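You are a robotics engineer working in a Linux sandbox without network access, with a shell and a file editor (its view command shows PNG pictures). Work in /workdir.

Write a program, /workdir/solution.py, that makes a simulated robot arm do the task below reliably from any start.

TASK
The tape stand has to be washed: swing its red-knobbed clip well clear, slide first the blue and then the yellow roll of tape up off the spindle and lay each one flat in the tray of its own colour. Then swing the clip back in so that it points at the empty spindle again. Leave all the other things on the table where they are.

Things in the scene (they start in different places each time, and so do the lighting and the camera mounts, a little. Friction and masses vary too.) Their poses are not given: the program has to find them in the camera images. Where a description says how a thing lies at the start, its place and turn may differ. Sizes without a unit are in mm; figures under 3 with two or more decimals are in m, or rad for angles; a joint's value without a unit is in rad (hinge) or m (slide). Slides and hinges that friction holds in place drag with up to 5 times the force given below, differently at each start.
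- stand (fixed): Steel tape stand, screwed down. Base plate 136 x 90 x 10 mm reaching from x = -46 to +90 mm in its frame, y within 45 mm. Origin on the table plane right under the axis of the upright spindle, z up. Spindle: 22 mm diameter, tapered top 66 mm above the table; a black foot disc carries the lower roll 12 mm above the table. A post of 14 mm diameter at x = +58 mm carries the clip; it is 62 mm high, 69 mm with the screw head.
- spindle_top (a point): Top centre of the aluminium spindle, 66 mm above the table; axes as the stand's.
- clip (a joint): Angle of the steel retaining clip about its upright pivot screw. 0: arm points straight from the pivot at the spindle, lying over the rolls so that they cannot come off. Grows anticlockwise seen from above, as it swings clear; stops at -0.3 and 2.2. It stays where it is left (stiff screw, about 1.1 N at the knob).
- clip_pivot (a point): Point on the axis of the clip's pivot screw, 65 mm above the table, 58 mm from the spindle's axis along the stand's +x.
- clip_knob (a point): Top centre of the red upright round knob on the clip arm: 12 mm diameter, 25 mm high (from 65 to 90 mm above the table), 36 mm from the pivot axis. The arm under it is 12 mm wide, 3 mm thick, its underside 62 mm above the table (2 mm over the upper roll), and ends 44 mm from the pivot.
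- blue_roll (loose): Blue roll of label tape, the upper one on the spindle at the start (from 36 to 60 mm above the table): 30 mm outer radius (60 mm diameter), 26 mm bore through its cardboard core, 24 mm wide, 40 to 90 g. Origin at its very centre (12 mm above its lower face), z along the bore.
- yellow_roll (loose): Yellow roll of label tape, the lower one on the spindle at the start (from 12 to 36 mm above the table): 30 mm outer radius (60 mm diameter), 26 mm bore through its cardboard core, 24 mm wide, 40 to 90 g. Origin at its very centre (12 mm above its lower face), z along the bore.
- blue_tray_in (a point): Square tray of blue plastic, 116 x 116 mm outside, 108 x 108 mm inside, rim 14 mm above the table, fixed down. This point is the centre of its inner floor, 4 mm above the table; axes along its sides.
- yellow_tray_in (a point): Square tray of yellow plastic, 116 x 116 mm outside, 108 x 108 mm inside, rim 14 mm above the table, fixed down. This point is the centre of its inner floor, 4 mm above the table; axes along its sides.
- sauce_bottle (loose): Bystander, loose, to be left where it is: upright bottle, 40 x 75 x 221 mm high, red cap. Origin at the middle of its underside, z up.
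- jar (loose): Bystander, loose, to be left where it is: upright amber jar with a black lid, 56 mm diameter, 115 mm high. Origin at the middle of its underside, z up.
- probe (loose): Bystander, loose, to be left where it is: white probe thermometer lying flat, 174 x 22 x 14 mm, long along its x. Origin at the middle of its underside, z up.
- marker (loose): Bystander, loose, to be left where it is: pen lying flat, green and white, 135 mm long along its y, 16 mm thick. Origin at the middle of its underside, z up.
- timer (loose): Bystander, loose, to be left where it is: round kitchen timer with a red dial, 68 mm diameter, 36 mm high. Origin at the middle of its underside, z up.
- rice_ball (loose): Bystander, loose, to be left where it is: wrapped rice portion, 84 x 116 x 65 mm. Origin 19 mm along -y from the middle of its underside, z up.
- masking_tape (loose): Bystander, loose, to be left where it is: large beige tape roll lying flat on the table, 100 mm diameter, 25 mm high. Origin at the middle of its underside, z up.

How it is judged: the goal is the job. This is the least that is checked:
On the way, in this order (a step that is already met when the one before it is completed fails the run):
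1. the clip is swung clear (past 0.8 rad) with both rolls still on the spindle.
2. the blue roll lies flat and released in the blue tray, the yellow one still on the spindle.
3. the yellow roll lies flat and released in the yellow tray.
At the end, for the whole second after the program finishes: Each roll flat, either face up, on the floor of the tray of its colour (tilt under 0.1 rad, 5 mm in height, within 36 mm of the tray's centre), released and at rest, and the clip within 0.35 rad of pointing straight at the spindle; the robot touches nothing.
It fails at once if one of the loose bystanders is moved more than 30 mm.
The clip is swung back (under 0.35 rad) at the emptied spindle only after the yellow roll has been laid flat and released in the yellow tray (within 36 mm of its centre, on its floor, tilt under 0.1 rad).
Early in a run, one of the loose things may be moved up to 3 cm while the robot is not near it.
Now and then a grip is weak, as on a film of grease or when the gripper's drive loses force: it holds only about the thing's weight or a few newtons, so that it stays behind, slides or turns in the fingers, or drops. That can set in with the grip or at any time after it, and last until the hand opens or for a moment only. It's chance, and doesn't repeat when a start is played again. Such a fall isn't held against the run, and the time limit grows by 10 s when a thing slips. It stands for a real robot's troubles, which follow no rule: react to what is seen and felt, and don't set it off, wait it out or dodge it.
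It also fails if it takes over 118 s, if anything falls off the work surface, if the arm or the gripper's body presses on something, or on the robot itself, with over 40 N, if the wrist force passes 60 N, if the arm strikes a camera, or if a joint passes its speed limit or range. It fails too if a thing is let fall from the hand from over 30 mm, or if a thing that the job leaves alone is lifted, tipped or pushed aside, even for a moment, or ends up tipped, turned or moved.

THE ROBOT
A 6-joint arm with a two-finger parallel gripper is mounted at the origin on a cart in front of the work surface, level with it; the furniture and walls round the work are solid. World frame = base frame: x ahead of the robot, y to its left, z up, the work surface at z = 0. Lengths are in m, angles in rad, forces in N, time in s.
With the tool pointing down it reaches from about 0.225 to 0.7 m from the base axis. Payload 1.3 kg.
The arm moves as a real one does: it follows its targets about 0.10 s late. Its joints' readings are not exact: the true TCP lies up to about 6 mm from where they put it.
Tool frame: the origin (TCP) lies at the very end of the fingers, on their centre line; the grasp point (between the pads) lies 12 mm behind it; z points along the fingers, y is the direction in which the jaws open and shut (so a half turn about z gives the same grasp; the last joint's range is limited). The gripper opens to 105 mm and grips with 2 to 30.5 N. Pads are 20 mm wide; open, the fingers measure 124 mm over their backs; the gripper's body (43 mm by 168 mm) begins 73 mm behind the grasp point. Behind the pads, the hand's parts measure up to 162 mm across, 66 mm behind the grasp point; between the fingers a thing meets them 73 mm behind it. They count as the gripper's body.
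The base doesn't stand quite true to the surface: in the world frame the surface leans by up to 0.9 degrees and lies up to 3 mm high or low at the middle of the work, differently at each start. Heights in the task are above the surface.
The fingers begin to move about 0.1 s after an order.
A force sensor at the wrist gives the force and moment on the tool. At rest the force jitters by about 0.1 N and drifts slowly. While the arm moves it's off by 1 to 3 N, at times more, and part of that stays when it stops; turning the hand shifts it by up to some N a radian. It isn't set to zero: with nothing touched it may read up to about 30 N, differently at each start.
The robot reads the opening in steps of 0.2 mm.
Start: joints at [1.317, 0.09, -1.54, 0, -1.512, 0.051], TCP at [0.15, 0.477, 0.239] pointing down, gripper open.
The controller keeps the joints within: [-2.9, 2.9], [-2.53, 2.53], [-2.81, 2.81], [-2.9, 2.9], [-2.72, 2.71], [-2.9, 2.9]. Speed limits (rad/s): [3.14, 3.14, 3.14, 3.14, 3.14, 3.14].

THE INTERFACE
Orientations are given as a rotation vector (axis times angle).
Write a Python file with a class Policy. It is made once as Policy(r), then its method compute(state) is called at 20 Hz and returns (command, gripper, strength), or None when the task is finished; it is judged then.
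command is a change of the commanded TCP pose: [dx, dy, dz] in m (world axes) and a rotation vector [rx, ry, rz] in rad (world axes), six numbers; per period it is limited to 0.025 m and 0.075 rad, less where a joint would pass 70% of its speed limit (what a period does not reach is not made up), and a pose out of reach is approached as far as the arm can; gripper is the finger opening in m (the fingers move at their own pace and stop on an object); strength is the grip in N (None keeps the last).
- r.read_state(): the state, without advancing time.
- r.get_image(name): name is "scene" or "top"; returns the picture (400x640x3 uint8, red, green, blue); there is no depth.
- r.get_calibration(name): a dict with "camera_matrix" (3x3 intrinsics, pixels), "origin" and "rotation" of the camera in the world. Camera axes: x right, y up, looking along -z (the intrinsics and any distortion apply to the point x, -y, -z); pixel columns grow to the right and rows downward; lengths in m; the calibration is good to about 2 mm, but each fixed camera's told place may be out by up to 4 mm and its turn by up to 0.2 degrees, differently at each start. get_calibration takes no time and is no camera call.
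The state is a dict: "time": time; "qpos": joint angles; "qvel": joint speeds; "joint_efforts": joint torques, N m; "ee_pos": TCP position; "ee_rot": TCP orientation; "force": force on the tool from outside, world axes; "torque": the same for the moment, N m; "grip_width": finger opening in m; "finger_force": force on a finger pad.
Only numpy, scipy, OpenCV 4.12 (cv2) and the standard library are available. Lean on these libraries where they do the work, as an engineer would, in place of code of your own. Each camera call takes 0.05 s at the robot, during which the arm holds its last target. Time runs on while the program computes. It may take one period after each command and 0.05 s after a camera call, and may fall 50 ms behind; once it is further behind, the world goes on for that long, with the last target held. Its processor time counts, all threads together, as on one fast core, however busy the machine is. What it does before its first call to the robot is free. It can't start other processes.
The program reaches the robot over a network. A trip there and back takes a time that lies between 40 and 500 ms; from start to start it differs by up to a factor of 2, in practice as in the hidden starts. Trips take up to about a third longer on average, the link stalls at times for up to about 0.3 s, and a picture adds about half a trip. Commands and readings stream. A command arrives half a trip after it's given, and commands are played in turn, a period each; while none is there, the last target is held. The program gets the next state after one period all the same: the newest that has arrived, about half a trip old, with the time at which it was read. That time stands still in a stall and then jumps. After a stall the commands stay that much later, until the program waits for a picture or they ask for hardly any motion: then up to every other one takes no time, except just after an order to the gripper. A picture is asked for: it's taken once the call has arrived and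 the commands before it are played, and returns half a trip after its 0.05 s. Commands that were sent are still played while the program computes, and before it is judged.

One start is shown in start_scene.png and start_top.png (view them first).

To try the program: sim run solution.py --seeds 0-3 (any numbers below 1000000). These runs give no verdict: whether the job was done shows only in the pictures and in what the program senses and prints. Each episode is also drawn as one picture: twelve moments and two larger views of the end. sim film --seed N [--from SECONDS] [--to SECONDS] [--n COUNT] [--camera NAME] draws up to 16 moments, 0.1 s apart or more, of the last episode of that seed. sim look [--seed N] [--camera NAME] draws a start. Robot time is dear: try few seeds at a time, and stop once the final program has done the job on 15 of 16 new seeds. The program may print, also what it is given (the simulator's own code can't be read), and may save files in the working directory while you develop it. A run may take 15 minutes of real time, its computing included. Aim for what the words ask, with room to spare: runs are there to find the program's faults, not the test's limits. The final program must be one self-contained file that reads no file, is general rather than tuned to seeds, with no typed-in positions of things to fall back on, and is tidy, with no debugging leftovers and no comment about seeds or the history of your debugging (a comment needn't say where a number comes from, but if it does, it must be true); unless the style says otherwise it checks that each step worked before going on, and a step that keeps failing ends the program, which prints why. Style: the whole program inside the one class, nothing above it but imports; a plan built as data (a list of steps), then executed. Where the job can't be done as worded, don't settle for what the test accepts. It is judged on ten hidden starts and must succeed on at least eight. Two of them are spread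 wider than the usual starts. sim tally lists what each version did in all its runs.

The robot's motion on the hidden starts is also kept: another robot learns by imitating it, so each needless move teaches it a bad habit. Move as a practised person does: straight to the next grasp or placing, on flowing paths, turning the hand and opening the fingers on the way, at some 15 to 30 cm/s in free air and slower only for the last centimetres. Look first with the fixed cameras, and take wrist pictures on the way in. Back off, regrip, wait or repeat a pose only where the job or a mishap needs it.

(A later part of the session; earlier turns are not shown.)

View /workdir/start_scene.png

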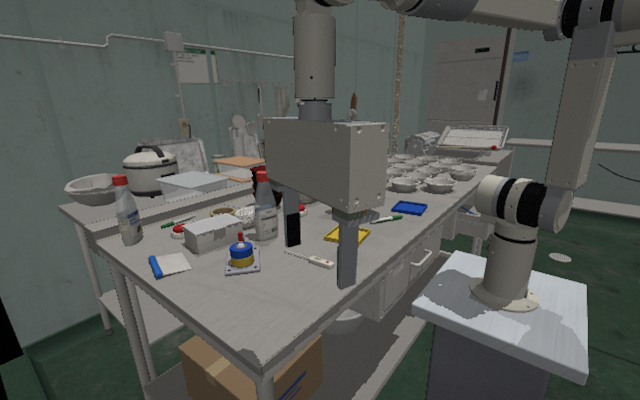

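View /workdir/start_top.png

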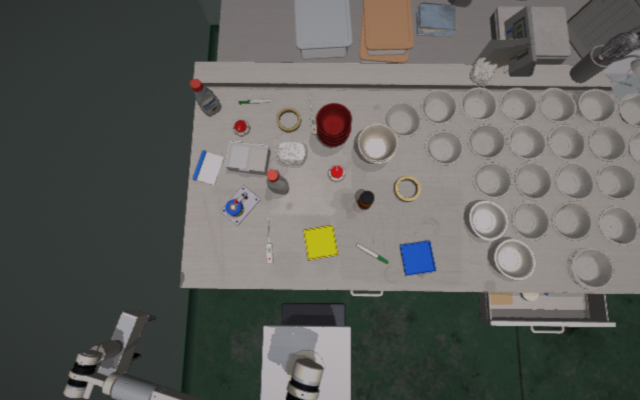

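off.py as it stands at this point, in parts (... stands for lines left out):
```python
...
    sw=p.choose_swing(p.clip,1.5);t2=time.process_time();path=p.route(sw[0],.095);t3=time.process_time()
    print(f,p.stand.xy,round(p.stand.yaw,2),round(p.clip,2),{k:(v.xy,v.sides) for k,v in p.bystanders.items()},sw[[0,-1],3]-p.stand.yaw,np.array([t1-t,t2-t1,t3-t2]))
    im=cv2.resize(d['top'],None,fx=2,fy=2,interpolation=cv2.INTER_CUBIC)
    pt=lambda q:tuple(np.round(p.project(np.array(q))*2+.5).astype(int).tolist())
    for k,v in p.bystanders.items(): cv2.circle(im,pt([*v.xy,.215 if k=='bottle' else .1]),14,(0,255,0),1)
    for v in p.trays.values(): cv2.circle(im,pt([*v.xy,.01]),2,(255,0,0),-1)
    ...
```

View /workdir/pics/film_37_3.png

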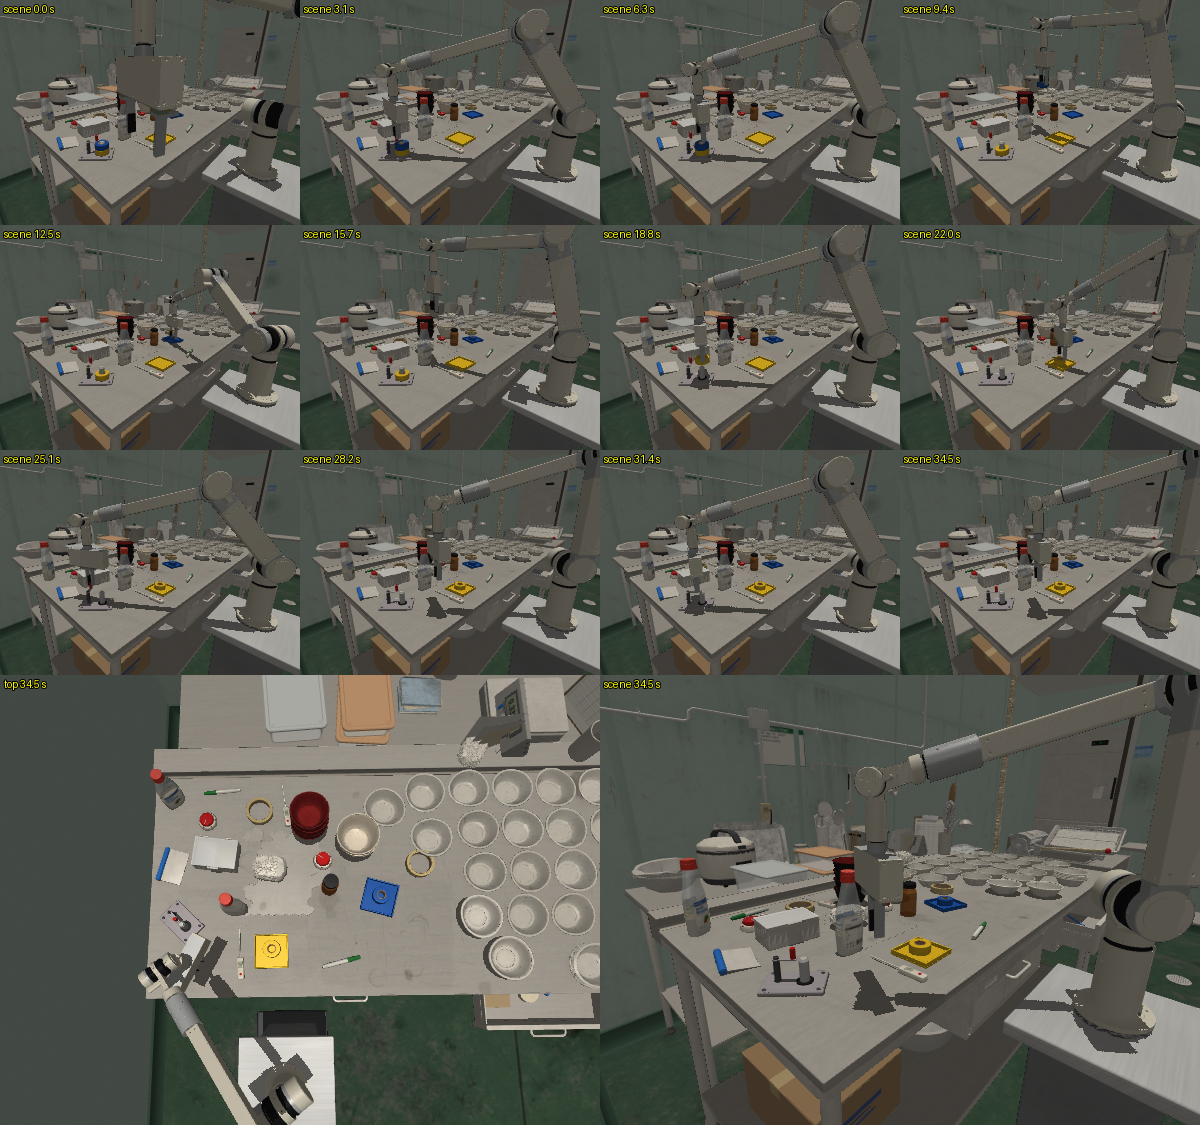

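```bash
cd /workdir; python3 - <<'E'
from util import *
ims=[]
for f in sorted(glob.glob('logs/a_*.pkl')):
    d=pickle.load(open(f,'rb'))
    P={p[2]:p[0] for p in d['pics'][::-1]}
    for t,c in(('grip yellow','blue'),('grip open clip','yellow'),('check clip','blue'),('check clip','yellow')):
        ims.append(zoom(P[t],proj(d['cal'],np.r_[d['trays'][c].xy,.01]),27,7))
    ims.append(zoom(P['check clip'],proj(d['cal'],np.r_[d['stand'].xy,.05]),47.25,4))
save('v.png',grid(ims,5))
E
```

View /workdir/v.png

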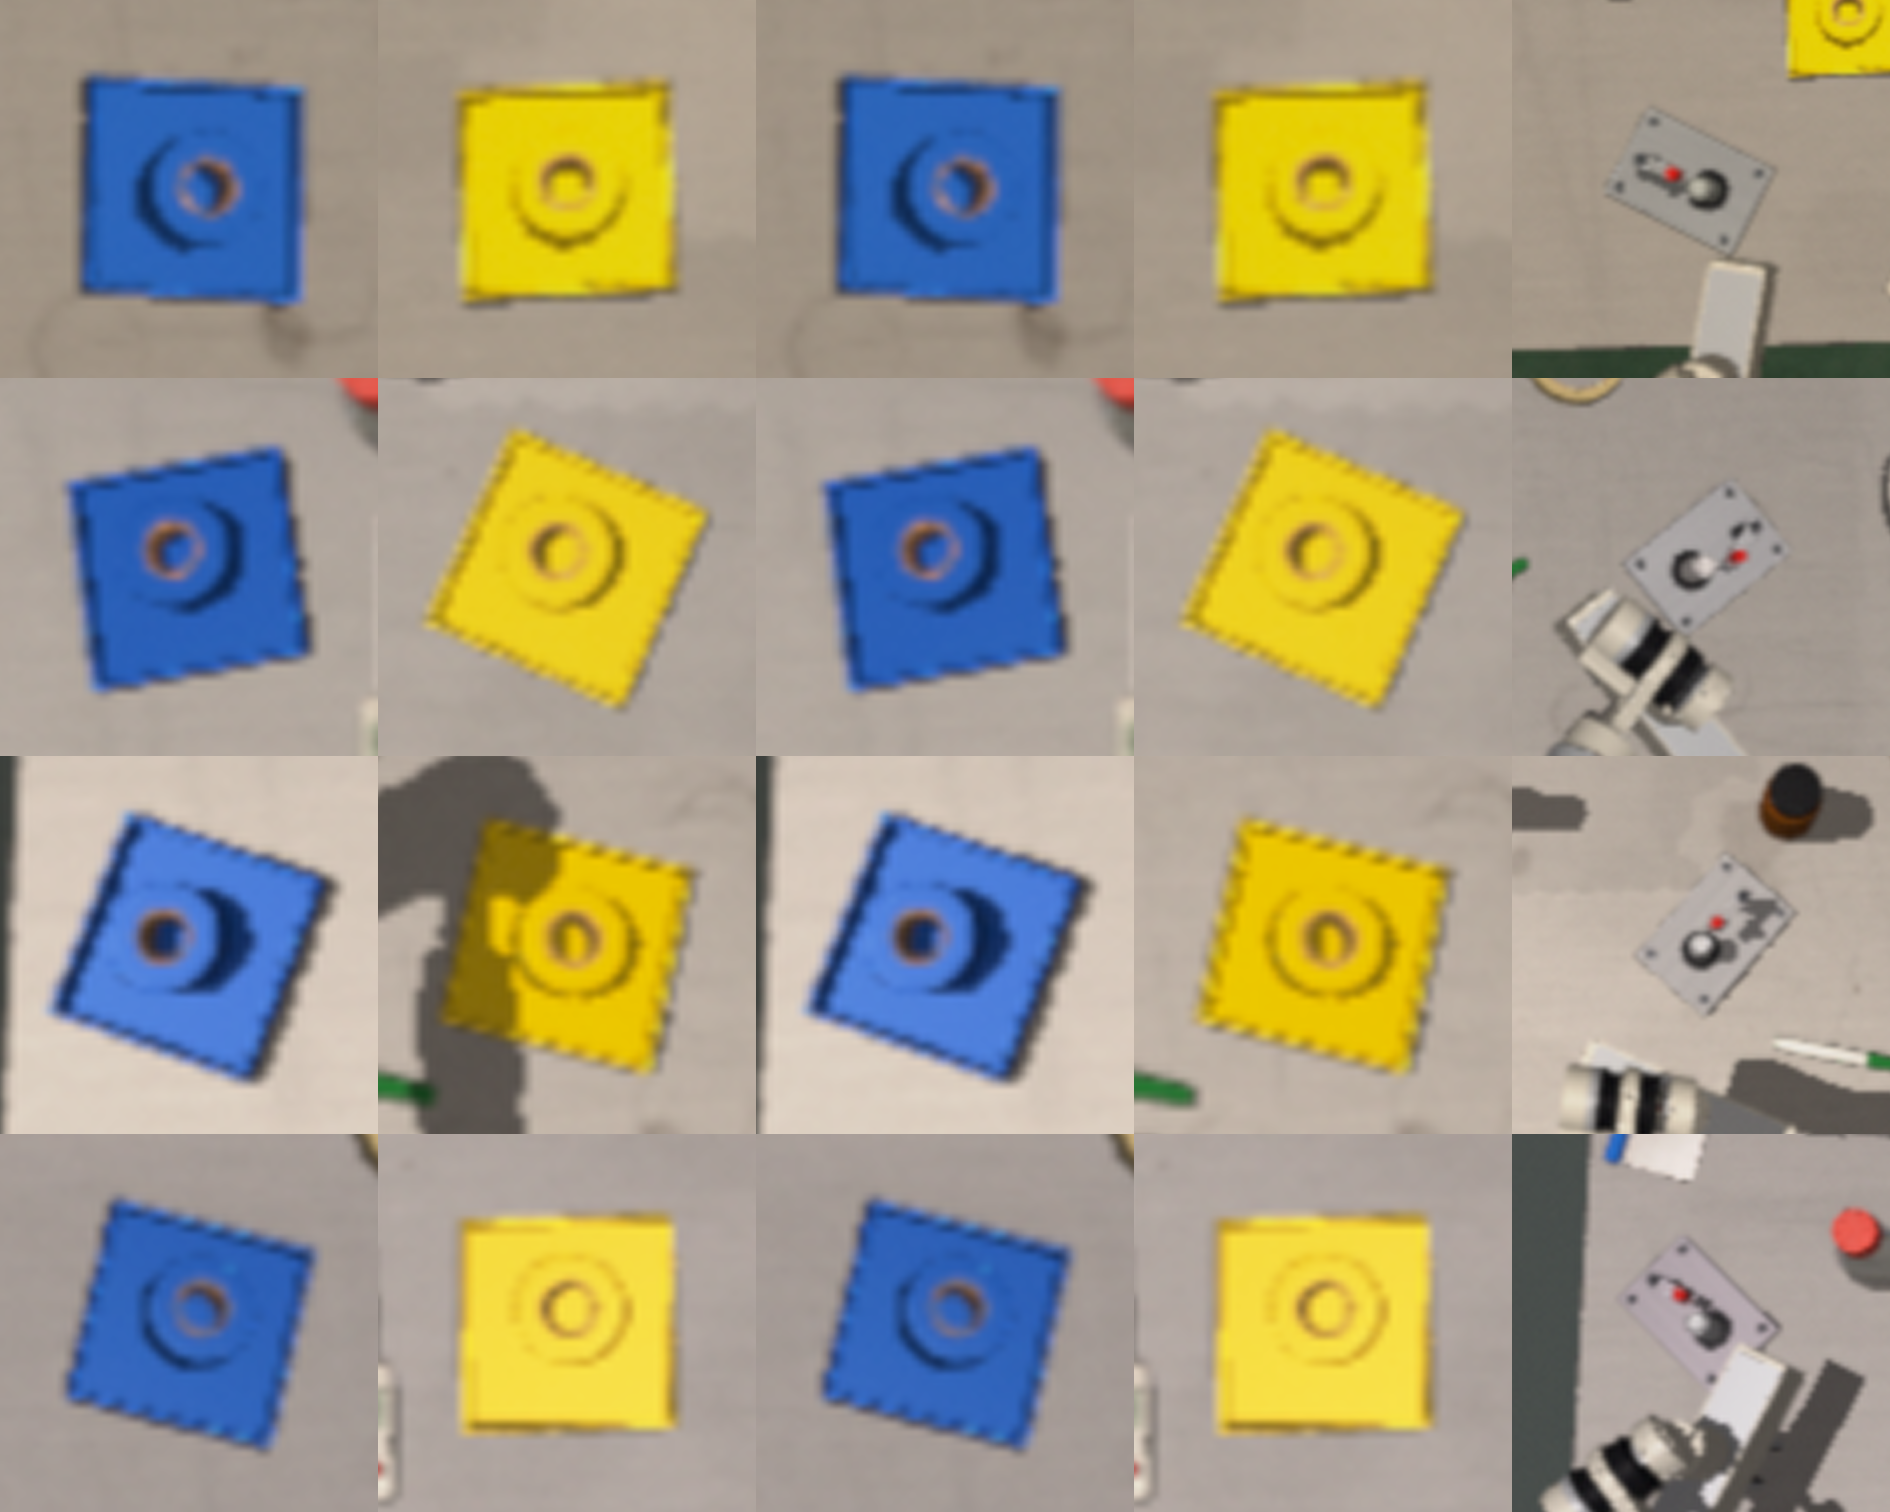

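```bash
cd /workdir; cat > solution.py <<'E'
from itertools import cycle, product
from types import SimpleNamespace

import cv2
import numpy as np
from scipy import ndimage, optimize
from scipy.spatial.transform import Rotation


class Policy:
    """Swings the clip clear, lays both rolls in their trays and swings the clip back.

    A pose is (x, y, z, yaw, pitch): the TCP, the hand's turn about the vertical and its lean
    about the jaw axis. Actions are generators that yield one command per period and return
    None if they worked, or else the reason why not. Everything is found with the top camera.
    """

    PERIOD = 0.05
    TRIES = 5

    # The stand, in its own frame.
    PIVOT = np.array([0.058, 0.0])
    SCREWS = np.array([[x, y, 0.011] for x in (-0.034, 0.078) for y in (-0.034, 0.034)])
    PLATE_TOP = 0.010
    SPINDLE_TOP = 0.066
    KNOB_ARM = 0.036
    KNOB_TOP = 0.090
    CLIP_CLEAR = 1.5
    CLIP_TOLERANCE = 0.22

    # Rolls and trays.
    ROLL_RADIUS = 0.030
    ROLL_WIDTH = 0.024
    CORE_RADIUS = 0.014
    SEATS = {"blue": 0.036, "yellow": 0.012}
    TRAY_SIZE = 0.116
    TRAY_FLOOR = 0.004
    TRAY_TOLERANCE = 0.019
    HUES = {"blue": (100, 125), "yellow": (18, 38), "red": (170, 8)}

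    # Grasps.
    KNOB_Z = 0.070  # TCP above the table
    FLAT_Z, EDGE_Z = 0.005, 0.019  # TCP above the underside of a flat roll, or of one on its edge
    KNOB_OPENING, KNOB_GRIP = 0.044, 7.0
    ROLL_OPENING, ROLL_GRIP = 0.086, 18.0
    SET_DOWN_GRIP = 4.0
    STIFFNESS = 3000.0  # N/m, of the arm at the TCP

    # Motion.
    SPEED, SLIDE, CREEP = 0.28, 0.12, 0.028
    ACCELERATION = 0.8
    TURN_LENGTH = 0.22  # m of path that a radian of turning counts as
    CRUISE_Z = 0.120

    def __init__(self, r):
        self.robot = r
        self.camera = r.get_calibration("top")
        self.state = r.read_state()
        self.rotation = Rotation.from_rotvec(self.state["ee_rot"])
        heading = self.rotation.apply([1, 0, 0])
        self.pose = np.r_[self.state["ee_pos"], np.arctan2(heading[1], heading[0]), 0.0]
        self.opening, self.strength = self.state["grip_width"], self.ROLL_GRIP
        self.gripping = False
        self.picture = self.hsv = self.first_picture = None
        self.stand = None
        self.trays = {}
        self.bystanders = {}
        self.rolls = {}  # colour -> how and where it lies; None while that is in doubt
        self.clip = None  # angle; None while that is in doubt
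        self.swing = None  # the path along which the gripped knob is to be taken
        self.felt = np.zeros(2)  # from where the camera sees the stand to where the hand finds it
        self.strain = np.zeros(2)  # how far a gripped roll pulls the hand sideways
        self.knob_search = cycle((0.0, 0.009, -0.018, 0.009))
        self.commands = self.execute(self.make_plan())

    def compute(self, state):
        self.state = state
        return next(self.commands, None)

    # ---------------------------------------------------------------- plan

    def make_plan(self):
        """Steps as (name, action, arguments, step to go on from if it fails).

        A laid roll is checked in the picture taken during the next grip, when the arm has left
        its tray, and before the gripped thing is moved.
        """
        return [
            ("survey", self.survey, (), "survey"),
            ("grip closed clip", self.grip_knob, (self.CLIP_CLEAR,), "grip closed clip"),
            ("swing clip clear", self.swing_clip, (self.CLIP_CLEAR,), "grip closed clip"),
            ("grip blue", self.grip_roll, ("blue",), "grip blue"),
            ("lay blue", self.lay_roll, ("blue",), "grip blue"),
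            ("grip yellow", self.grip_roll, ("yellow",), "grip yellow"),
            ("check blue", self.check_rolls, ("blue",), "grip blue"),
            ("lay yellow", self.lay_roll, ("yellow",), "grip yellow"),
            ("grip open clip", self.grip_knob, (0.0,), "grip open clip"),
            ("check both rolls", self.check_rolls, ("blue", "yellow"), "grip blue"),
            ("swing clip back", self.swing_clip, (0.0,), "grip open clip"),
            ("check clip", self.check_clip, (), "grip open clip"),
        ]

    def execute(self, plan):
        names = [step[0] for step in plan]
        failures = dict.fromkeys(names, 0)
        index = 0
        while index < len(plan):
            name, action, arguments, resume = plan[index]
            fault = yield from action(*arguments)
            if fault is None:
                index += 1
                continue
            failures[name] += 1
            print(f"{self.state['time']:.1f} s, {name}: {fault}")
            if failures[name] == self.TRIES:
                print(f"Giving up: '{name}' failed {self.TRIES} times.")
                return
            index = names.index(resume)
        print("Done.")

    # ---------------------------------------------------------------- actions

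    def survey(self):
        self.look()
        self.first_picture = self.picture
        yield self.command(self.pose)
        for colour in self.SEATS:
            self.trays[colour] = self.find_tray(colour)
            if self.trays[colour] is None:
                return f"the {colour} tray is not in sight"
        self.stand = self.find_stand()
        if self.stand is None:
            return "the stand is not in sight"
        self.rolls = {colour: self.roll("threaded", self.stand.xy, z) for colour, z in self.SEATS.items()}
        self.clip = self.find_clip()
        return None

    def grip_knob(self, target):
        if self.clip is None:
            yield from self.withdraw()
            self.clip = self.find_clip()
            if self.clip is None:
                return "the knob is not in sight"
        # The arm gives under the clip's drag, so the hand aims a little beyond the target.
        self.swing = self.choose_swing(self.clip, target + np.copysign(0.08, target - self.clip))
        yield from self.reach(self.swing[0], self.KNOB_TOP + 0.005, self.KNOB_OPENING)
        yield from self.grip(0.0, self.KNOB_GRIP)
        if not 0.007 < self.state["grip_width"] < 0.018:
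            self.clip = None
            self.felt += self.turned([next(self.knob_search), 0], self.pose[3])
            return "the fingers missed the knob"
        return None

    def swing_clip(self, target):
        """Pushes the knob round between jaws that cage it loosely, so that it cannot bind."""
        self.opening, self.strength = self.state["grip_width"] + 0.001, self.ROLL_GRIP

        def under_way():
            if self.state["grip_width"] > self.opening + 0.008:
                return False
            if self.state["finger_force"] > 0.1:
                self.clip = self.clip_angle(self.state["ee_pos"][:2] - self.felt)
            return True

        if (yield from self.follow(self.swing, self.SPEED, under_way)):
            yield from self.hold(10, lambda: under_way() and abs(self.clip - target) > 0.15)
        yield from self.release(self.KNOB_OPENING)
        if abs(self.clip - target) > 0.3:
            self.clip = None
            return "the knob did not come all the way"
        self.clip = target
        return None

    def check_clip(self):
        yield from self.withdraw()
        self.clip = self.find_clip()
        if self.clip is None:
            return "the knob is not in sight"
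        if abs(self.clip) > self.CLIP_TOLERANCE:
            self.felt += self.turned([0, 0.5 * self.KNOB_ARM * self.clip], self.stand.yaw)
            return f"the clip is {self.clip:.2f} rad off"
        return None

    def grip_roll(self, colour):
        roll = self.rolls[colour] or (yield from self.search(colour))
        if roll is None:
            return "the roll is not in sight within reach"
        if roll.lie == "laid":
            return None
        goal = self.choose_grasp(roll)
        if roll.lie == "threaded":
            yield from self.reach(goal, self.SPINDLE_TOP + 0.012, self.ROLL_OPENING)
        else:
            yield from self.reach(goal, roll.z + 0.070, self.ROLL_OPENING, feel=0.035)
        unloaded = self.state["force"]
        yield from self.grip(1.5 * self.ROLL_RADIUS, self.ROLL_GRIP)
        if not self.holds_roll():
            self.rolls[colour] = None
            return "the fingers missed the roll"
        # An off-centre grip presses the roll against the spindle, which shows where that is.
        jaw = self.turned([0, 1], goal[3])
        side_force = jaw @ (self.state["force"] - unloaded)[:2]
        self.strain = jaw * side_force / self.STIFFNESS * (roll.lie == "threaded" and abs(side_force) > 2)
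        self.felt += self.strain
        return None

    def lay_roll(self, colour):
        roll = self.rolls[colour]
        if roll.lie == "laid":
            return None
        self.rolls[colour] = None
        yield self.command(self.pose + np.r_[self.strain, 0, 0, 0])
        goal = self.choose_set_down(self.trays[colour], roll)
        floor = goal[2]
        goal[2] -= 0.012
        path = self.route(goal, floor + 0.025, carrying=True)
        arriving = np.arange(len(path)) > np.argmax(path[:, 2])
        limit = np.select([arriving & (path[:, 2] < floor + 0.012), ~arriving & (path[:, 2] < self.KNOB_TOP)],
                          [self.CREEP, self.SLIDE], self.SPEED)
        airborne = self.contact_watch(goal, 0.045)

        def under_way():
            # A light grip lets the roll slide in the fingers when it meets the floor.
            if np.linalg.norm(self.pose[:3] - goal[:3]) < 0.03:
                self.strength = self.SET_DOWN_GRIP
            return self.holds_roll() and airborne()

        yield from self.follow(path, limit, under_way)
        held = self.holds_roll()
        yield from self.release(self.ROLL_OPENING - 0.010)
        if not (held and self.pose[2] < floor + 0.015):
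            return "the roll slipped"
        if roll.lie == "on edge":
            yield from self.search(colour)
            if self.rolls[colour] is None or self.rolls[colour].lie != "laid":
                return "the roll did not tip over into the tray"
        self.rolls[colour] = self.roll("laid", goal[:2], self.TRAY_FLOOR)
        return None

    def check_rolls(self, *colours):
        """Where the arm hides a tray, the roll counts as laid because the hand felt it go down."""
        yield from ()
        for colour in colours:
            if self.tray_in_view(colour):
                roll = self.find_flat_roll(colour)
                if roll is None or roll.lie != "laid":
                    self.rolls[colour] = None
                    return f"the {colour} roll is not lying flat in its tray"
        return None

    def search(self, colour):
        """Looks for a roll, with the arm in one place and if need be in a second."""
        for aside in (False, True):
            yield from self.withdraw(aside)
            self.rolls[colour] = self.find_flat_roll(colour) or self.find_roll_on_edge(colour)
            if self.rolls[colour] is not None:
                break
        return self.rolls[colour]

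    # ---------------------------------------------------------------- hand

    def holds_roll(self):
        return 0.052 < self.state["grip_width"] < 0.070

    def contact_watch(self, goal, distance):
        """A test that holds until the upward force jumps within a distance of the goal."""
        forces = []

        def untouched():
            if np.linalg.norm(self.state["ee_pos"] - goal[:3]) > distance:
                return True
            forces.append(self.state["force"][2])
            return forces[-1] - min(forces[-7:]) < 3.5

        return untouched

    def grip(self, opening, strength):
        """Closes the fingers, and takes a picture while they move."""
        self.opening, self.strength, self.gripping = opening, strength, True
        yield self.command(self.pose)
        self.look()
        yield from self.hold(16, lambda: self.state["finger_force"] < 0.6 * strength
                             and self.state["grip_width"] > opening + 0.002)
        yield from self.hold(1)

    def release(self, opening):
        self.opening, self.gripping = opening, False
        yield from self.hold(4)
        self.strength = self.ROLL_GRIP

    def let_go(self):
        """Opens a hand that a failed step has left closed."""
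        if self.gripping:
            yield from self.release(self.ROLL_OPENING if self.opening > 0.03 else self.KNOB_OPENING)

    # ---------------------------------------------------------------- motion

    @staticmethod
    def orientation(poses):
        return Rotation.from_euler("yz", poses[..., [4, 3]]) * Rotation.from_euler("x", np.pi)

    @staticmethod
    def turned(xy, angle):
        cos, sin = np.cos(angle), np.sin(angle)
        return np.stack([cos * xy[0] - sin * xy[1], sin * xy[0] + cos * xy[1]], axis=-1)

    @staticmethod
    def poses(xy, z, yaws, pitch=0.0):
        return np.column_stack(np.broadcast_arrays(*np.transpose(xy), z, yaws, pitch))

    def command(self, pose):
        rotation = self.orientation(pose)
        change = np.r_[pose[:3] - self.pose[:3], (rotation * self.rotation.inv()).as_rotvec()]
        self.pose, self.rotation = pose, rotation
        return change, self.opening, self.strength

    def hold(self, periods, proceed=lambda: True):
        for _ in range(periods):
            if not proceed():
                return
            yield self.command(self.pose)

    def follow(self, path, limit, proceed=lambda: True):
        """Plays a dense path within speed and acceleration limits; False if proceed() cut it short."""
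        steps = np.diff(path, axis=0) * [1, 1, 1, self.TURN_LENGTH, self.TURN_LENGTH]
        lengths = np.linalg.norm(steps, axis=1) + 1e-9
        along = np.r_[0, np.cumsum(lengths)]
        bends = np.linalg.norm(np.diff(steps / lengths[:, None], axis=0), axis=1)
        cornering = self.ACCELERATION * (lengths[1:] + lengths[:-1]) / (2 * bends + 1e-9)
        squared = np.minimum(np.square(limit), np.r_[0, cornering, 0])
        speed = np.sqrt((squared + 2 * self.ACCELERATION * np.abs(along[:, None] - along)).min(axis=1))
        times = np.r_[0, np.cumsum(2 * lengths / (speed[1:] + speed[:-1] + 1e-9))]
        ticks = np.arange(0, times[-1] + 2 * self.PERIOD, self.PERIOD)
        poses = np.column_stack([np.interp(ticks, times, column) for column in path.T])
        for pose in ndimage.convolve1d(poses, [0.25, 0.5, 0.25], axis=0, mode="nearest"):
            if not proceed():
                return False
            yield self.command(pose)
        return True

    def reach(self, goal, entry, opening, feel=0.0):
        """Brings the empty hand down to a grasp, setting its opening on the way.

        Over the last stretch `feel` it creeps, and stops just above whatever it meets.
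        """
        yield from self.let_go()
        path = self.route(goal, entry)
        remaining = np.linalg.norm(path[:, :3] - goal[:3], axis=1)
        limit = np.where(remaining < feel, self.CREEP, np.minimum(self.SPEED, 0.05 + 4 * remaining))
        risen = min(self.pose[2] + 0.04, self.CRUISE_Z - 0.015)
        untouched = self.contact_watch(goal, feel)

        def under_way():
            if self.pose[2] > risen:
                self.opening = opening
            return untouched()

        if not (yield from self.follow(path, limit, under_way)):
            yield self.command(np.r_[goal[:2], self.state["ee_pos"][2] + 0.001, goal[3:]])
            yield from self.hold(3)

    def withdraw(self, aside=False):
        """Draws the hand back towards the base, or round it, out of the camera's way, and looks."""
        yield from self.let_go()
        radius, bearing = np.hypot(*self.pose[:2]), np.arctan2(self.pose[1], self.pose[0])
        turn = -np.copysign(0.9, bearing) if aside else 0.0
        xy = self.turned([max(radius - 0.19, 0.28), 0], bearing + turn)
        goal = np.r_[xy, self.CRUISE_Z + 0.01, self.pose[3] + turn, 0]
        if np.linalg.norm(goal - self.pose) > 0.01:
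            yield from self.follow(self.route(goal, goal[2]), self.SPEED)
        yield from self.hold(1)
        self.look()

    def route(self, goal, entry, carrying=False):
        """The shortest arch to the goal that keeps clear; it goes straight down below `entry`."""
        best, best_cost = None, np.inf
        for height, bow in product((self.CRUISE_Z, 0.16, 0.27), (0, 0.04, -0.04, 0.09, -0.09, 0.16, -0.16)):
            path = self.arch(goal, entry, height, bow)
            length = np.linalg.norm(np.diff(path[:, :3], axis=0), axis=1).sum()
            if length < best_cost:
                crowding = self.crowding(path[::4], self.ROLL_OPENING, self.tall_things(), carrying)
                cramped = max(0.25 - np.linalg.norm(path[:, :2], axis=1).min(), 0)
                cost = length + 0.5 * crowding.max() + crowding.mean() + 10 * cramped
                if cost < best_cost:
                    best, best_cost = path, cost
        return best

    def arch(self, goal, entry, height, bow):
        """Straight up, round a corner, across (bowed sideways), round a corner, straight down."""
        start = self.pose
        first, last = max(height, start[2]), max(height, goal[2])
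        at_stand = np.linalg.norm(start[:2] - self.stand.xy) < 0.13
        leave = np.clip(self.KNOB_TOP + 0.005 if at_stand else start[2] + 0.04, start[2], first)
        span = goal[:2] - start[:2]
        distance = np.linalg.norm(span) + 1e-9
        corner = min(0.5, 0.09 / distance)
        t = np.linspace(0, 1, 41)[1:]
        share = np.r_[np.zeros(41), corner * t ** 2, corner + (1 - 2 * corner) * t,
                      1 - corner * (1 - t) ** 2, np.ones(40)]
        dip = np.r_[first - start[2], first - start[2] - (leave - start[2]) * t, (first - leave) * (1 - t) ** 2,
                    np.zeros(40), (last - entry) * t ** 2, last - entry + (entry - goal[2]) * t]
        path = start + np.outer(share, goal - start)
        path[:, :2] += np.outer(4 * share * (1 - share), bow * self.turned(span, np.pi / 2) / distance)
        path[:, 2] = first + (last - first) * share - dip
        return path[np.r_[True, np.linalg.norm(np.diff(path, axis=0), axis=1) > 1e-7]]

    # ---------------------------------------------------------------- choosing poses

    def tall_things(self):
        """The tall bystanders as upright cylinders: (x, y, radius, height, wanted clearance)."""
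        shapes = {"bottle": [(0.040, 0.150), (0.028, 0.225)], "jar": [(0.034, 0.118)]}
        return [(*thing.xy, radius, height, 0.05)
                for name, thing in self.bystanders.items() for radius, height in shapes[name]]

    def stand_parts(self):
        """The spindle, the post and the knob, as cylinders like those of the tall things."""
        parts = [(*self.stand_point([0, 0]), 0.011, self.SPINDLE_TOP, 0.018),
                 (*self.stand_point(self.PIVOT), 0.007, 0.069, 0.018)]
        if self.clip is not None:
            parts.append((*self.knob_point(self.clip), 0.008, self.KNOB_TOP, 0.018))
        return parts

    def crowding(self, poses, opening, cylinders, carrying=False):
        """For each pose, a cost that grows as the hand comes nearer than wanted to a cylinder."""
        outer = opening / 2 + 0.010
        outline = [*product((-0.022, 0.022), np.linspace(-0.084, 0.084, 13), (-0.078,)),
                   *product((-0.022, 0.0, 0.022), (-0.084, 0.0, 0.084), (-0.078, -0.17)),
                   *product((-0.04, 0.04), (-0.04, 0.04), (-0.22, -0.32)),
                   *product((-0.010, 0.010), (-outer, -opening / 2, opening / 2, outer), (0.0,))]
        if carrying:
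            outline += product((-0.028, 0.028), (-0.02, 0.02), (0.015,))
        points = poses[:, None, :3] + np.array(outline) @ self.orientation(poses).as_matrix().transpose(0, 2, 1)
        cost = np.zeros(len(poses))
        for x, y, radius, height, wanted in cylinders:
            beside = np.hypot(points[..., 0] - x, points[..., 1] - y) - radius
            gap = np.maximum(beside, 1.5 * (points[..., 2] - height)).min(axis=1)
            cost += 6 * np.maximum(1 - gap / wanted, 0) ** 2
        return cost

    def effort(self, poses):
        """Cost of turning the hand to each pose; prohibitive near the arm's limits."""
        last_joint = np.arctan2(poses[:, 1], poses[:, 0]) - poses[:, 3]
        wrist = poses[:, :2] + self.turned([0.33 * np.sin(poses[:, 4]), 0], poses[:, 3])
        awkward = (poses[:, 4] != 0) & (np.abs(np.linalg.norm(wrist, axis=1) - 0.52) > 0.18)
        return 0.25 * np.abs(poses[:, 3] - self.pose[3]) + 100 * ((np.abs(last_joint) > 2.4) | awkward)

    def choose_pose(self, poses, cost=0.0):
        crowding = self.crowding(poses, self.ROLL_OPENING, self.tall_things() + self.stand_parts())
        return poses[np.argmin(cost + crowding + self.effort(poses))]

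    def choose_grasp(self, roll):
        """A grip across the roll's diameter, turned so that the fingers and the hand have room."""
        turns = np.linspace(-2 * np.pi, 2 * np.pi, 145)
        skew = np.abs((turns + np.pi / 2) % np.pi - np.pi / 2)
        if roll.lie == "threaded":
            poses = self.poses(roll.xy + self.felt, roll.z + self.FLAT_Z, self.stand.yaw + turns)
            return self.choose_pose(poses, 0.3 * skew ** 2 + 100 * (skew > 0.9))
        if roll.lie == "on edge":
            return self.choose_pose(self.poses(roll.xy, roll.z + self.EDGE_Z, roll.yaw + turns), 20 * skew ** 2)
        poses = self.poses(roll.xy, roll.z + self.FLAT_Z, turns)
        return self.choose_pose(poses, self.clutter_under_fingers(poses))

    def choose_set_down(self, tray, roll):
        """The pose at which the roll meets the tray's floor; one held on edge is leaned to tip over."""
        yaws = self.pose[3] + np.linspace(-np.pi, np.pi, 73)
        if roll.lie == "on edge":
            xy = tray.xy - self.turned([0.022, 0], yaws)
            return self.choose_pose(self.poses(xy, self.TRAY_FLOOR + self.EDGE_Z + 0.004, yaws, 0.8))
        return self.choose_pose(self.poses(tray.xy, self.TRAY_FLOOR + self.FLAT_Z, yaws))

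    def choose_swing(self, start, end):
        """The knob's arc, the jaws kept as square to the clip's arm as the bystanders allow."""
        angles = np.linspace(start, end, 41)
        options = []
        for first, last in product((-0.8, -0.55, -0.3, 0, 0.3, 0.55, 0.8), repeat=2):
            yaws = self.stand.yaw + angles + np.linspace(first, last, len(angles))
            path = self.poses(self.knob_point(angles), self.KNOB_Z, yaws)
            cost = (self.crowding(path[::10], self.KNOB_OPENING, self.tall_things()).max()
                    + first ** 2 + last ** 2 + 0.45 * abs(yaws[-1] - yaws[0]))
            for half_turns in range(-2, 3):
                option = path + [0, 0, 0, half_turns * np.pi, 0]
                options.append((cost + self.effort(option[[0, -1]]).mean(), option))
        return min(options, key=lambda option: option[0])[1]

    def stand_point(self, xy):
        """Where the hand finds a point of the stand."""
        return self.stand.xy + self.felt + self.turned(xy, self.stand.yaw)

    def knob_point(self, angle):
        return self.stand_point(self.PIVOT) - self.turned([self.KNOB_ARM, 0], self.stand.yaw + angle)

    def clip_angle(self, knob):
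        x, y = self.PIVOT - self.turned(knob - self.stand.xy, -self.stand.yaw)
        return np.arctan2(y, x)

    @staticmethod
    def roll(lie, xy, z, yaw=None):
        """A roll "threaded", "flat", "on edge" (yaw: its axis) or "laid", its underside at z."""
        return SimpleNamespace(lie=lie, xy=xy, z=z, yaw=yaw)

    # ---------------------------------------------------------------- camera

    def look(self):
        self.picture = self.robot.get_image("top")
        self.hsv = cv2.cvtColor(self.picture, cv2.COLOR_RGB2HSV)
        self.find_bystanders()

    def project(self, xy, z):
        points = np.insert(np.asarray(xy, float), 2, z, axis=-1) - self.camera["origin"]
        rays = points @ Rotation.from_rotvec(self.camera["rotation"]).as_matrix() * [1, -1, -1]
        pixels = rays @ self.camera["camera_matrix"].T
        return pixels[..., :2] / pixels[..., 2:]

    def unproject(self, pixels, z):
        """Where the rays through the pixels meet the level z."""
        pixels = np.insert(np.asarray(pixels, float), 2, 1.0, axis=-1)
        rays = pixels @ np.linalg.inv(self.camera["camera_matrix"]).T * [1, -1, -1]
        rays = rays @ Rotation.from_rotvec(self.camera["rotation"]).as_matrix().T
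        origin = self.camera["origin"]
        return origin[:2] + rays[..., :2] * (z - origin[2]) / rays[..., 2:]

    def sample(self, image, xy, z):
        rows_columns = np.moveaxis(self.project(np.atleast_2d(xy), z), -1, 0)[::-1]
        return ndimage.map_coordinates(image, rows_columns, order=1, output=np.float32)

    def mask(self, colour):
        low, high = self.HUES[colour]
        hue, saturation, value = cv2.split(self.hsv)
        within = (hue >= low) & (hue <= high) if low < high else (hue >= low) | (hue <= high)
        return (within & (saturation > 100) & (value > 40)).astype(np.uint8)

    def blobs(self, mask, z):
        """The mask's blobs in front of the robot, measured at the level z; yaw is across the long side."""
        found = []
        for contour in cv2.findContours(mask, cv2.RETR_EXTERNAL, cv2.CHAIN_APPROX_NONE)[0]:
            if len(contour) >= 12:
                outline = self.unproject(contour[:, 0], z).astype(np.float32)
                centre, sides, degrees = cv2.minAreaRect(outline)
                if centre[0] > 0.2 and np.hypot(*centre) < 0.85:
                    found.append(SimpleNamespace(xy=np.array(centre), sides=np.sort(sides),
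                                                 yaw=np.radians(degrees - 90 * (sides[0] > sides[1])),
                                                 area=cv2.contourArea(outline)))
        return found

    @staticmethod
    def peak(image, pixel, spread):
        """The sub-pixel centre of the image's bright spot next to a pixel (mean shift)."""
        window = cv2.getGaussianKernel(11, spread)
        for _ in range(8):
            patch = np.maximum(cv2.getRectSubPix(image, (11, 11), tuple(pixel)), 0) + 1e-9
            pixel = pixel + np.array(ndimage.center_of_mass(patch * window * window.T))[::-1] - 5
        return pixel

    # ---------------------------------------------------------------- finding things

    def find_tray(self, colour):
        trays = [blob for blob in self.blobs(self.mask(colour), 0.011)
                 if np.allclose(blob.sides, self.TRAY_SIZE, atol=0.018) and blob.area > 0.82 * blob.sides.prod()]
        return max(trays, key=lambda blob: blob.area, default=None)

    def tray_in_view(self, colour):
        tray = self.trays[colour]
        floor = tray.xy + self.turned(np.mgrid[-0.04:0.04:17j, -0.04:0.04:17j], tray.yaw)
        coloured = cv2.morphologyEx(self.mask(colour), cv2.MORPH_CLOSE, np.ones((11, 11)))
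        return self.sample(coloured, floor, self.ROLL_WIDTH).mean() > 0.95

    def off_centre(self, xy, tray):
        return np.abs(self.turned(xy - tray.xy, -tray.yaw)).max()

    def find_stand(self):
        """Finds the spindle inside the blue roll, then fits the plate's four dark screws."""
        rolls = [blob for blob in self.blobs(self.mask("blue"), 0.058)
                 if np.allclose(blob.sides, 2 * self.ROLL_RADIUS, atol=0.014)]
        if not rolls:
            return None
        pixel = self.project(max(rolls, key=lambda blob: blob.area).xy, 0.060)
        white = self.picture.min(axis=2).astype(np.float32)
        white -= np.median(cv2.getRectSubPix(white, (11, 11), tuple(pixel))) + 25
        spindle = self.unproject(self.peak(white, pixel, 2.0), self.SPINDLE_TOP - 0.002)
        knob = self.find_knob(spindle, 0.042)
        if knob is None:
            return None
        grey = self.picture.mean(axis=2, dtype=np.float32) + 1
        dark = 1 - grey / cv2.morphologyEx(grey, cv2.MORPH_CLOSE, np.ones((5, 5)))
        level = self.SCREWS[0, 2]

        def screws(x, y, yaw):
            return self.turned(self.SCREWS.T, yaw) + [x, y]

        yaws = np.arctan2(*(knob - spindle)[::-1]) + np.arange(-0.8, 0.8, 0.02)
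        yaw = max(yaws, key=lambda yaw: np.sqrt(self.sample(dark, screws(*spindle, yaw), level) + 0.01).sum())
        pixels = [self.peak(dark - 0.05, pixel, 1.3) for pixel in self.project(screws(*spindle, yaw), level)]
        seen = self.unproject(pixels, level)
        fit = optimize.least_squares(lambda p: 1000 * np.r_[(screws(*p) - seen).ravel(), p[:2] - spindle],
                                     [*spindle, yaw], loss="cauchy", f_scale=1.5)
        return SimpleNamespace(xy=fit.x[:2], yaw=fit.x[2])

    def find_knob(self, centre, radius):
        """The knob's place, if it is seen within a radius of the centre."""
        level = self.KNOB_TOP - 0.005
        red = self.picture[..., 0].astype(np.float32) - self.picture[..., 1:].max(axis=2) - 40
        pixels = np.argwhere((red > 20) & (self.mask("red") > 0))[:, ::-1]
        pixels = pixels[np.linalg.norm(self.unproject(pixels, level) - centre, axis=1) < radius]
        if len(pixels) < 2:
            return None
        return self.unproject(self.peak(red, np.median(pixels, axis=0), 1.8), level)

    def find_clip(self):
        knob = self.find_knob(self.stand_point(self.PIVOT) - self.felt, self.KNOB_ARM + 0.012)
        return None if knob is None else self.clip_angle(knob)

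    def find_flat_roll(self, colour):
        """Finds a roll, even in a tray of its colour, as a ring of cardboard with tape all round."""
        red, green, blue = cv2.split(self.picture.astype(np.float32))
        purity = (blue - red if colour == "blue" else np.minimum(red, green) - blue) / (self.hsv[..., 2] + 10.0)
        level = self.ROLL_WIDTH + self.TRAY_FLOOR
        spokes = self.turned([1, 0], np.linspace(0, 2 * np.pi, 12, endpoint=False))

        def best(centres):
            tape = self.sample(purity, centres[:, None] + 0.023 * spokes, level)
            core = self.sample(purity, centres[:, None] + self.CORE_RADIUS * spokes, level)
            scores = np.sort(np.minimum(tape - core, tape - 0.2), axis=1)[:, 2:6].mean(axis=1)
            return centres[np.argmax(scores)], scores.max()

        near = cv2.morphologyEx(self.mask(colour), cv2.MORPH_CLOSE, np.ones((13, 13)))
        centres = self.unproject(np.argwhere(near)[:, ::-1], level)
        centres = centres[np.linalg.norm(centres, axis=1) < 0.76]
        if len(centres) == 0:
            return None
        centre, score = best(best(centres)[0] + np.mgrid[-0.003:0.003:7j, -0.003:0.003:7j].reshape(2, -1).T)
        if score < 0.05:
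            return None
        pixel = self.project(centre, level)
        if np.linalg.norm(self.unproject(pixel, self.SEATS[colour] + self.ROLL_WIDTH) - self.stand.xy) < 0.012:
            return self.roll("threaded", self.stand.xy, self.SEATS[colour])
        z = self.support(centre)
        laid = self.off_centre(centre, self.trays[colour]) < self.TRAY_TOLERANCE
        return self.roll("laid" if laid else "flat", self.unproject(pixel, z + self.ROLL_WIDTH), z)

    def find_roll_on_edge(self, colour):
        """Finds a roll on its edge as an oblong of its colour that was not in the first picture."""
        changed = cv2.absdiff(self.picture, self.first_picture).max(axis=2) > 20
        mask = cv2.morphologyEx(self.mask(colour) & changed, cv2.MORPH_CLOSE, np.ones((11, 11)))
        oblongs = [blob for blob in self.blobs(mask, self.ROLL_RADIUS + 0.004)
                   if np.allclose(blob.sides, [0.034, 0.062], atol=0.02) and np.hypot(*blob.xy) < 0.76]
        if not oblongs:
            return None
        oblong = max(oblongs, key=lambda blob: blob.area)
        return self.roll("on edge", oblong.xy, self.support(oblong.xy), oblong.yaw)

    def support(self, xy):
        """The height of what a roll at this place stands on."""
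        if np.linalg.norm(xy - self.stand_point([0.022, 0])) < 0.09:
            return self.PLATE_TOP
        in_tray = any(self.off_centre(xy, tray) < self.TRAY_SIZE / 2 for tray in self.trays.values())
        return self.TRAY_FLOOR if in_tray else 0.0

    def clutter_under_fingers(self, poses):
        """For each pose, a cost for the edges that the first picture shows under the open fingers."""
        edges = cv2.morphologyEx(self.first_picture, cv2.MORPH_GRADIENT, np.ones((3, 3))).max(axis=2)
        prints = np.array([*product((-0.014, -0.007, 0, 0.007, 0.014), (-0.056, -0.047, -0.038, 0.038, 0.047, 0.056))])
        places = poses[:, None, :2] + self.turned(prints.T, poses[:, 3:4])
        return self.sample(edges, places, 0.008).mean(axis=1) / 10

    def find_bystanders(self):
        """Finds the bottle by its pale red cap and the jar by its dark lid, and follows them later."""
        saturation, value = self.hsv[..., 1], self.hsv[..., 2]
        disc = cv2.getStructuringElement(cv2.MORPH_ELLIPSE, (7, 7))
        caps = cv2.morphologyEx(self.mask("red") & (value > 110), cv2.MORPH_OPEN, disc)
        blurred = cv2.blur(value, (3, 3))
        depth = cv2.morphologyEx(blurred, cv2.MORPH_BLACKHAT, np.ones((25, 25)))
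        lids = (depth > 55) & (blurred < cv2.erode(blurred, np.ones((25, 25))) + 24.0)
        lids = cv2.morphologyEx(lids.astype(np.uint8), cv2.MORPH_OPEN, disc)
        for name, mask, z, size, shade in (("bottle", caps, 0.215, 0.036, saturation),
                                           ("jar", lids, 0.105, 0.055, blurred)):
            found = [blob for blob in self.blobs(mask, z) if np.allclose(blob.sides, size, rtol=0.5)]
            known = self.bystanders.get(name)
            if self.stand is not None:
                found = [blob for blob in found if known is not None and np.linalg.norm(blob.xy - known.xy) < 0.04
                         and abs(blob.area / known.area - 1) < 0.2]
            if found:
                self.bystanders[name] = min(found, key=lambda blob: self.sample(shade, blob.xy, z)[0])
E
sed -i 's/p.project(np.array(q))/p.project(q[:2],q[2])/' off.py; python3 off.py | cut -c1-210
cat > offroll.py <<'E'
from off import *
import sys
class Rb2(Rb):
    def __init__(s,d): s.d={'top':d['pics'][0][0],'top_cal':d['cal'],'state':d['log'][0][0]}
def mk(d):
    r=Rb2(d);p=solution.Policy(r);list(p.survey());return r,p
if __name__=='__main__':
  src=open('solution.py').read().replace("        if score < 0.05","        self.score=score\n        if score < 0.05");exec(src,solution.__dict__)
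  for f in sorted(glob.glob(sys.argv[1])):
    d=pickle.load(open(f,'rb'));r,p=mk(d);print(f)
    for im,st,tag,_ in d['pics']:
        r.d['top']=im;t=time.process_time();p.look();o=[]
        for c in('blue','yellow'):
            x=p.find_flat_roll(c);o.append('%s view%d %.2f %s'%(c[0],p.tray_in_view(c),p.score,x and (x.lie,((x.xy-p.trays[c].xy)*1000).round().tolist())))
        print('  %-17s'%tag,o,{k:(v.xy*1000).round().tolist() for k,v in p.bystanders.items()},round(time.process_time()-t,3))
E
python3 offroll.py 'logs/a_*'
```

```text
None [0.525 0.342] 0.8 0.27 {'bottle': (array([0.578, 0.166]), array([0.034, 0.038])), 'jar': (array([ 0.644, -0.158]), array([0.04 , 0.064]))} [0.575 1.2  ] [0.131 0.056 0.008]
None [ 0.504 -0.097] -0.73 0.09 {'bottle': (array([0.654, 0.149]), array([0.034, 0.039])), 'jar': (array([ 0.637, -0.189]), array([0.037, 0.042]))} [0.392 1.2  ] [0.077 0.034 0.004]
None [0.42  0.222] 1.1 -0.05 {'bottle': (array([0.656, 0.274]), array([0.037, 0.039])), 'jar': (array([ 0.597, -0.221]), array([0.04 , 0.044]))} [0.249 1.2  ] [0.083 0.03  0.004]
None [ 0.478 -0.418] -0.91 -0.14 {'bottle': (array([0.608, 0.179]), array([0.035, 0.037])), 'jar': (array([ 0.63 , -0.182]), array([0.04 , 0.045]))} [0.161 1.2  ] [0.084 0.033 0.007]
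None [0.518 0.059] -0.55 0.28 {'bottle': (array([0.604, 0.171]), array([0.033, 0.034])), 'jar': (array([ 0.611, -0.168]), array([0.041, 0.042]))} [0.827 1.2  ] [0.076 0.027 0.006]
None [ 0.501 -0.352] -0.2 -0.04 {'bottle': (array([0.651, 0.187]), array([0.034, 0.039])), 'jar': (array([ 0.632, -0.195]), array([0.039, 0.059]))} [0.256 1.2  ] [0.114 0.029 0.004]
None [ 0.517 -0.321] 0.37 -0.11 {'bottle': (array([0.652, 0.19 ]), array([0.034, 0.035])), 'jar': (array([ 0.68 , -0.212]), array([0.043, 0.074]))} [0.186 1.2  ] [0.102 0.028 0.004]
None [ 0.483 -0.366] -0.36 -0.08 {'bottle': (array([0.604, 0.185]), array([0.035, 0.037])), 'jar': (array([ 0.633, -0.196]), array([0.043, 0.066]))} [0.219 1.2  ] [0.121 0.028 0.004]
None [ 0.505 -0.358] -0.43 0.24 {'bottle': (array([0.71 , 0.093]), array([0.037, 0.04 ])), 'jar': (array([ 0.595, -0.189]), array([0.044, 0.045]))} [0.541 1.2  ] [0.109 0.028 0.004]
None [ 0.424 -0.135] -0.43 -0.09 {'bottle': (array([0.638, 0.149]), array([0.038, 0.039])), 'jar': (array([ 0.61 , -0.184]), array([0.041, 0.042]))} [0.207 1.2  ] [0.105 0.028 0.005]
None [ 0.532 -0.375] 0.99 0.33 {'bottle': (array([0.724, 0.061]), array([0.034, 0.036])), 'jar': (array([ 0.663, -0.157]), array([0.04 , 0.067]))} [0.633 0.7  ] [0.128 0.052 0.008]
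None [ 0.518 -0.094] 0.82 -0.11 {'bottle': (array([0.597, 0.151]), array([0.035, 0.037])), 'jar': (array([ 0.632, -0.22 ]), array([0.037, 0.042]))} [0.188 1.2  ] [0.107 0.034 0.004]
None [ 0.562 -0.328] -0.17 0.26 {'bottle': (array([0.616, 0.158]), array([0.034, 0.035])), 'jar': (array([ 0.657, -0.149]), array([0.042, 0.066]))} [0.564 1.2  ] [0.161 0.058 0.008]
None [ 0.402 -0.365] -0.28 0.19 {'bottle': (array([0.661, 0.16 ]), array([0.035, 0.039])), 'jar': (array([ 0.6  , -0.196]), array([0.046, 0.06 ]))} [0.494 1.2  ] [0.134 0.052 0.008]
None [0.456 0.337] 1.06 0.06 {'bottle': (array([0.641, 0.221]), array([0.037, 0.042])), 'jar': (array([ 0.628, -0.167]), array([0.04 , 0.041]))} [0.361 1.2  ] [0.128 0.047 0.008]
None [0.621 0.118] -0.27 0.27 {'bottle': (array([0.564, 0.251]), array([0.033, 0.034])), 'jar': (array([ 0.608, -0.151]), array([0.047, 0.063]))} [0.273 1.2  ] [0.143 0.027 0.014]
None [ 0.372 -0.429] -0.34 -0.07 {'bottle': (array([0.65 , 0.216]), array([0.035, 0.036])), 'jar': (array([ 0.614, -0.182]), array([0.041, 0.052]))} [0.232 1.2  ] [0.111 0.028 0.004]
None [ 0.457 -0.088] -0.41 0.06 {'bottle': (array([0.627, 0.183]), array([0.035, 0.039])), 'jar': (array([ 0.606, -0.19 ]), array([0.044, 0.069]))} [0.355 1.2  ] [0.123 0.027 0.004]
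None [0.631 0.045] -0.15 0.13 {'bottle': (array([0.652, 0.169]), array([0.034, 0.036])), 'jar': (array([ 0.593, -0.208]), array([0.037, 0.041]))} [0.926 1.2  ] [0.096 0.027 0.014]
None [0.367 0.371] 0.11 0.18 {'bottle': (array([0.632, 0.163]), array([0.034, 0.038])), 'jar': (array([ 0.617, -0.158]), array([0.039, 0.045]))} [0.479 1.2  ] [0.1   0.027 0.004]
logs/a_41994.pkl
  survey            ["b view1 0.53 ('threaded', [-3.0, 591.0])", 'y view1 0.01 None'] {'bottle': [656.0, 274.0], 'jar': [597.0, -221.0]} 0.041
  grip closed clip  ["b view1 0.54 ('threaded', [-3.0, 591.0])", 'y view1 0.01 None'] {'bottle': [656.0, 274.0], 'jar': [597.0, -221.0]} 0.04
  grip blue         ['b view1 0.00 None', 'y view1 0.01 None'] {'bottle': [656.0, 274.0], 'jar': [597.0, -221.0]} 0.039
  grip blue         ['b view1 0.00 None', 'y view1 0.01 None'] {'bottle': [656.0, 274.0], 'jar': [599.0, -221.0]} 0.037
  grip yellow       ["b view1 0.44 ('laid', [0.0, -4.0])", 'y view1 0.01 None'] {'bottle': [656.0, 274.0], 'jar': [599.0, -221.0]} 0.037
  grip open clip    ["b view1 0.44 ('laid', [0.0, -4.0])", "y view1 0.25 ('laid', [3.0, -1.0])"] {'bottle': [656.0, 273.0], 'jar': [597.0, -221.0]} 0.041
  check clip        ["b view1 0.44 ('laid', [0.0, -4.0])", "y view1 0.25 ('laid', [3.0, -1.0])"] {'bottle': [656.0, 274.0], 'jar': [597.0, -221.0]} 0.036
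logs/a_47770.pkl
  survey            ["b view1 0.56 ('threaded', [-58.0, -736.0])", 'y view1 0.00 None'] {'bottle': [608.0, 179.0], 'jar': [630.0, -182.0]} 0.033
  grip closed clip  ['b view1 0.00 None', 'y view1 0.01 None'] {'bottle': [608.0, 179.0], 'jar': [630.0, -182.0]} 0.034
  grip blue         ['b view1 0.00 None', 'y view1 0.00 None'] {'bottle': [608.0, 179.0], 'jar': [628.0, -182.0]} 0.032
  grip yellow       ["b view1 0.49 ('laid', [8.0, 5.0])", 'y view1 0.00 None'] {'bottle': [608.0, 179.0], 'jar': [630.0, -182.0]} 0.034
  grip open clip    ["b view1 0.49 ('laid', [9.0, 4.0])", "y view1 0.20 ('laid', [8.0, 4.0])"] {'bottle': [608.0, 179.0], 'jar': [630.0, -182.0]} 0.036
  check clip        ["b view1 0.49 ('laid', [8.0, 5.0])", "y view1 0.19 ('laid', [8.0, 4.0])"] {'bottle': [608.0, 179.0], 'jar': [630.0, -182.0]} 0.034
  grip open clip    ["b view1 0.49 ('laid', [8.0, 5.0])", "y view1 0.20 ('laid', [8.0, 4.0])"] {'bottle': [608.0, 179.0], 'jar': [630.0, -182.0]} 0.035
  check clip        ["b view1 0.49 ('laid', [8.0, 5.0])", "y view1 0.20 ('laid', [8.0, 4.0])"] {'bottle': [608.0, 179.0], 'jar': [628.0, -182.0]} 0.033
logs/a_50357.pkl
  survey            ["b view1 0.50 ('threaded', [79.0, -476.0])", 'y view1 0.00 None'] {'bottle': [654.0, 149.0], 'jar': [637.0, -189.0]} 0.035
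  grip closed clip  ['b view1 0.00 None', 'y view1 0.00 None'] {'bottle': [654.0, 149.0], 'jar': [635.0, -189.0]} 0.033
  grip blue         ['b view1 0.00 None', 'y view1 0.00 None'] {'bottle': [654.0, 149.0], 'jar': [635.0, -189.0]} 0.042
  grip yellow       ["b view1 0.35 ('laid', [5.0, 8.0])", 'y view1 0.00 None'] {'bottle': [654.0, 149.0], 'jar': [635.0, -189.0]} 0.035
  grip open clip    ["b view1 0.35 ('laid', [5.0, 8.0])", "y view1 0.29 ('laid', [2.0, 0.0])"] {'bottle': [654.0, 149.0], 'jar': [636.0, -188.0]} 0.032
  check clip        ["b view1 0.35 ('laid', [5.0, 8.0])", "y view1 0.29 ('laid', [2.0, 0.0])"] {'bottle': [654.0, 149.0], 'jar': [635.0, -189.0]} 0.032
logs/a_52532.pkl
  survey            ["b view1 0.48 ('threaded', [-93.0, 678.0])", 'y view1 0.00 None'] {'bottle': [578.0, 166.0], 'jar': [644.0, -158.0]} 0.048
  grip closed clip  ["b view1 0.33 ('threaded', [-93.0, 678.0])", 'y view1 0.00 None'] {'bottle': [578.0, 166.0], 'jar': [650.0, -159.0]} 0.047
  grip blue         ['b view1 0.00 None', 'y view1 0.00 None'] {'bottle': [578.0, 166.0], 'jar': [650.0, -159.0]} 0.061
  grip yellow       ["b view1 0.33 ('laid', [6.0, -4.0])", 'y view1 0.00 None'] {'bottle': [578.0, 166.0], 'jar': [650.0, -159.0]} 0.05
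  grip open clip    ["b view1 0.33 ('laid', [6.0, -4.0])", "y view1 0.12 ('laid', [7.0, -2.0])"] {'bottle': [578.0, 166.0], 'jar': [650.0, -159.0]} 0.049
  check clip        ["b view1 0.33 ('laid', [6.0, -4.0])", "y view1 0.12 ('laid', [7.0, -2.0])"] {'bottle': [578.0, 166.0], 'jar': [650.0, -159.0]} 0.049
  grip open clip    ["b view1 0.33 ('laid', [6.0, -4.0])", "y view1 0.12 ('laid', [7.0, -2.0])"] {'bottle': [578.0, 166.0], 'jar': [650.0, -159.0]} 0.05
  check clip        ["b view1 0.33 ('laid', [6.0, -4.0])", "y view1 0.12 ('laid', [7.0, -2.0])"] {'bottle': [578.0, 166.0], 'jar': [650.0, -159.0]} 0.047
```

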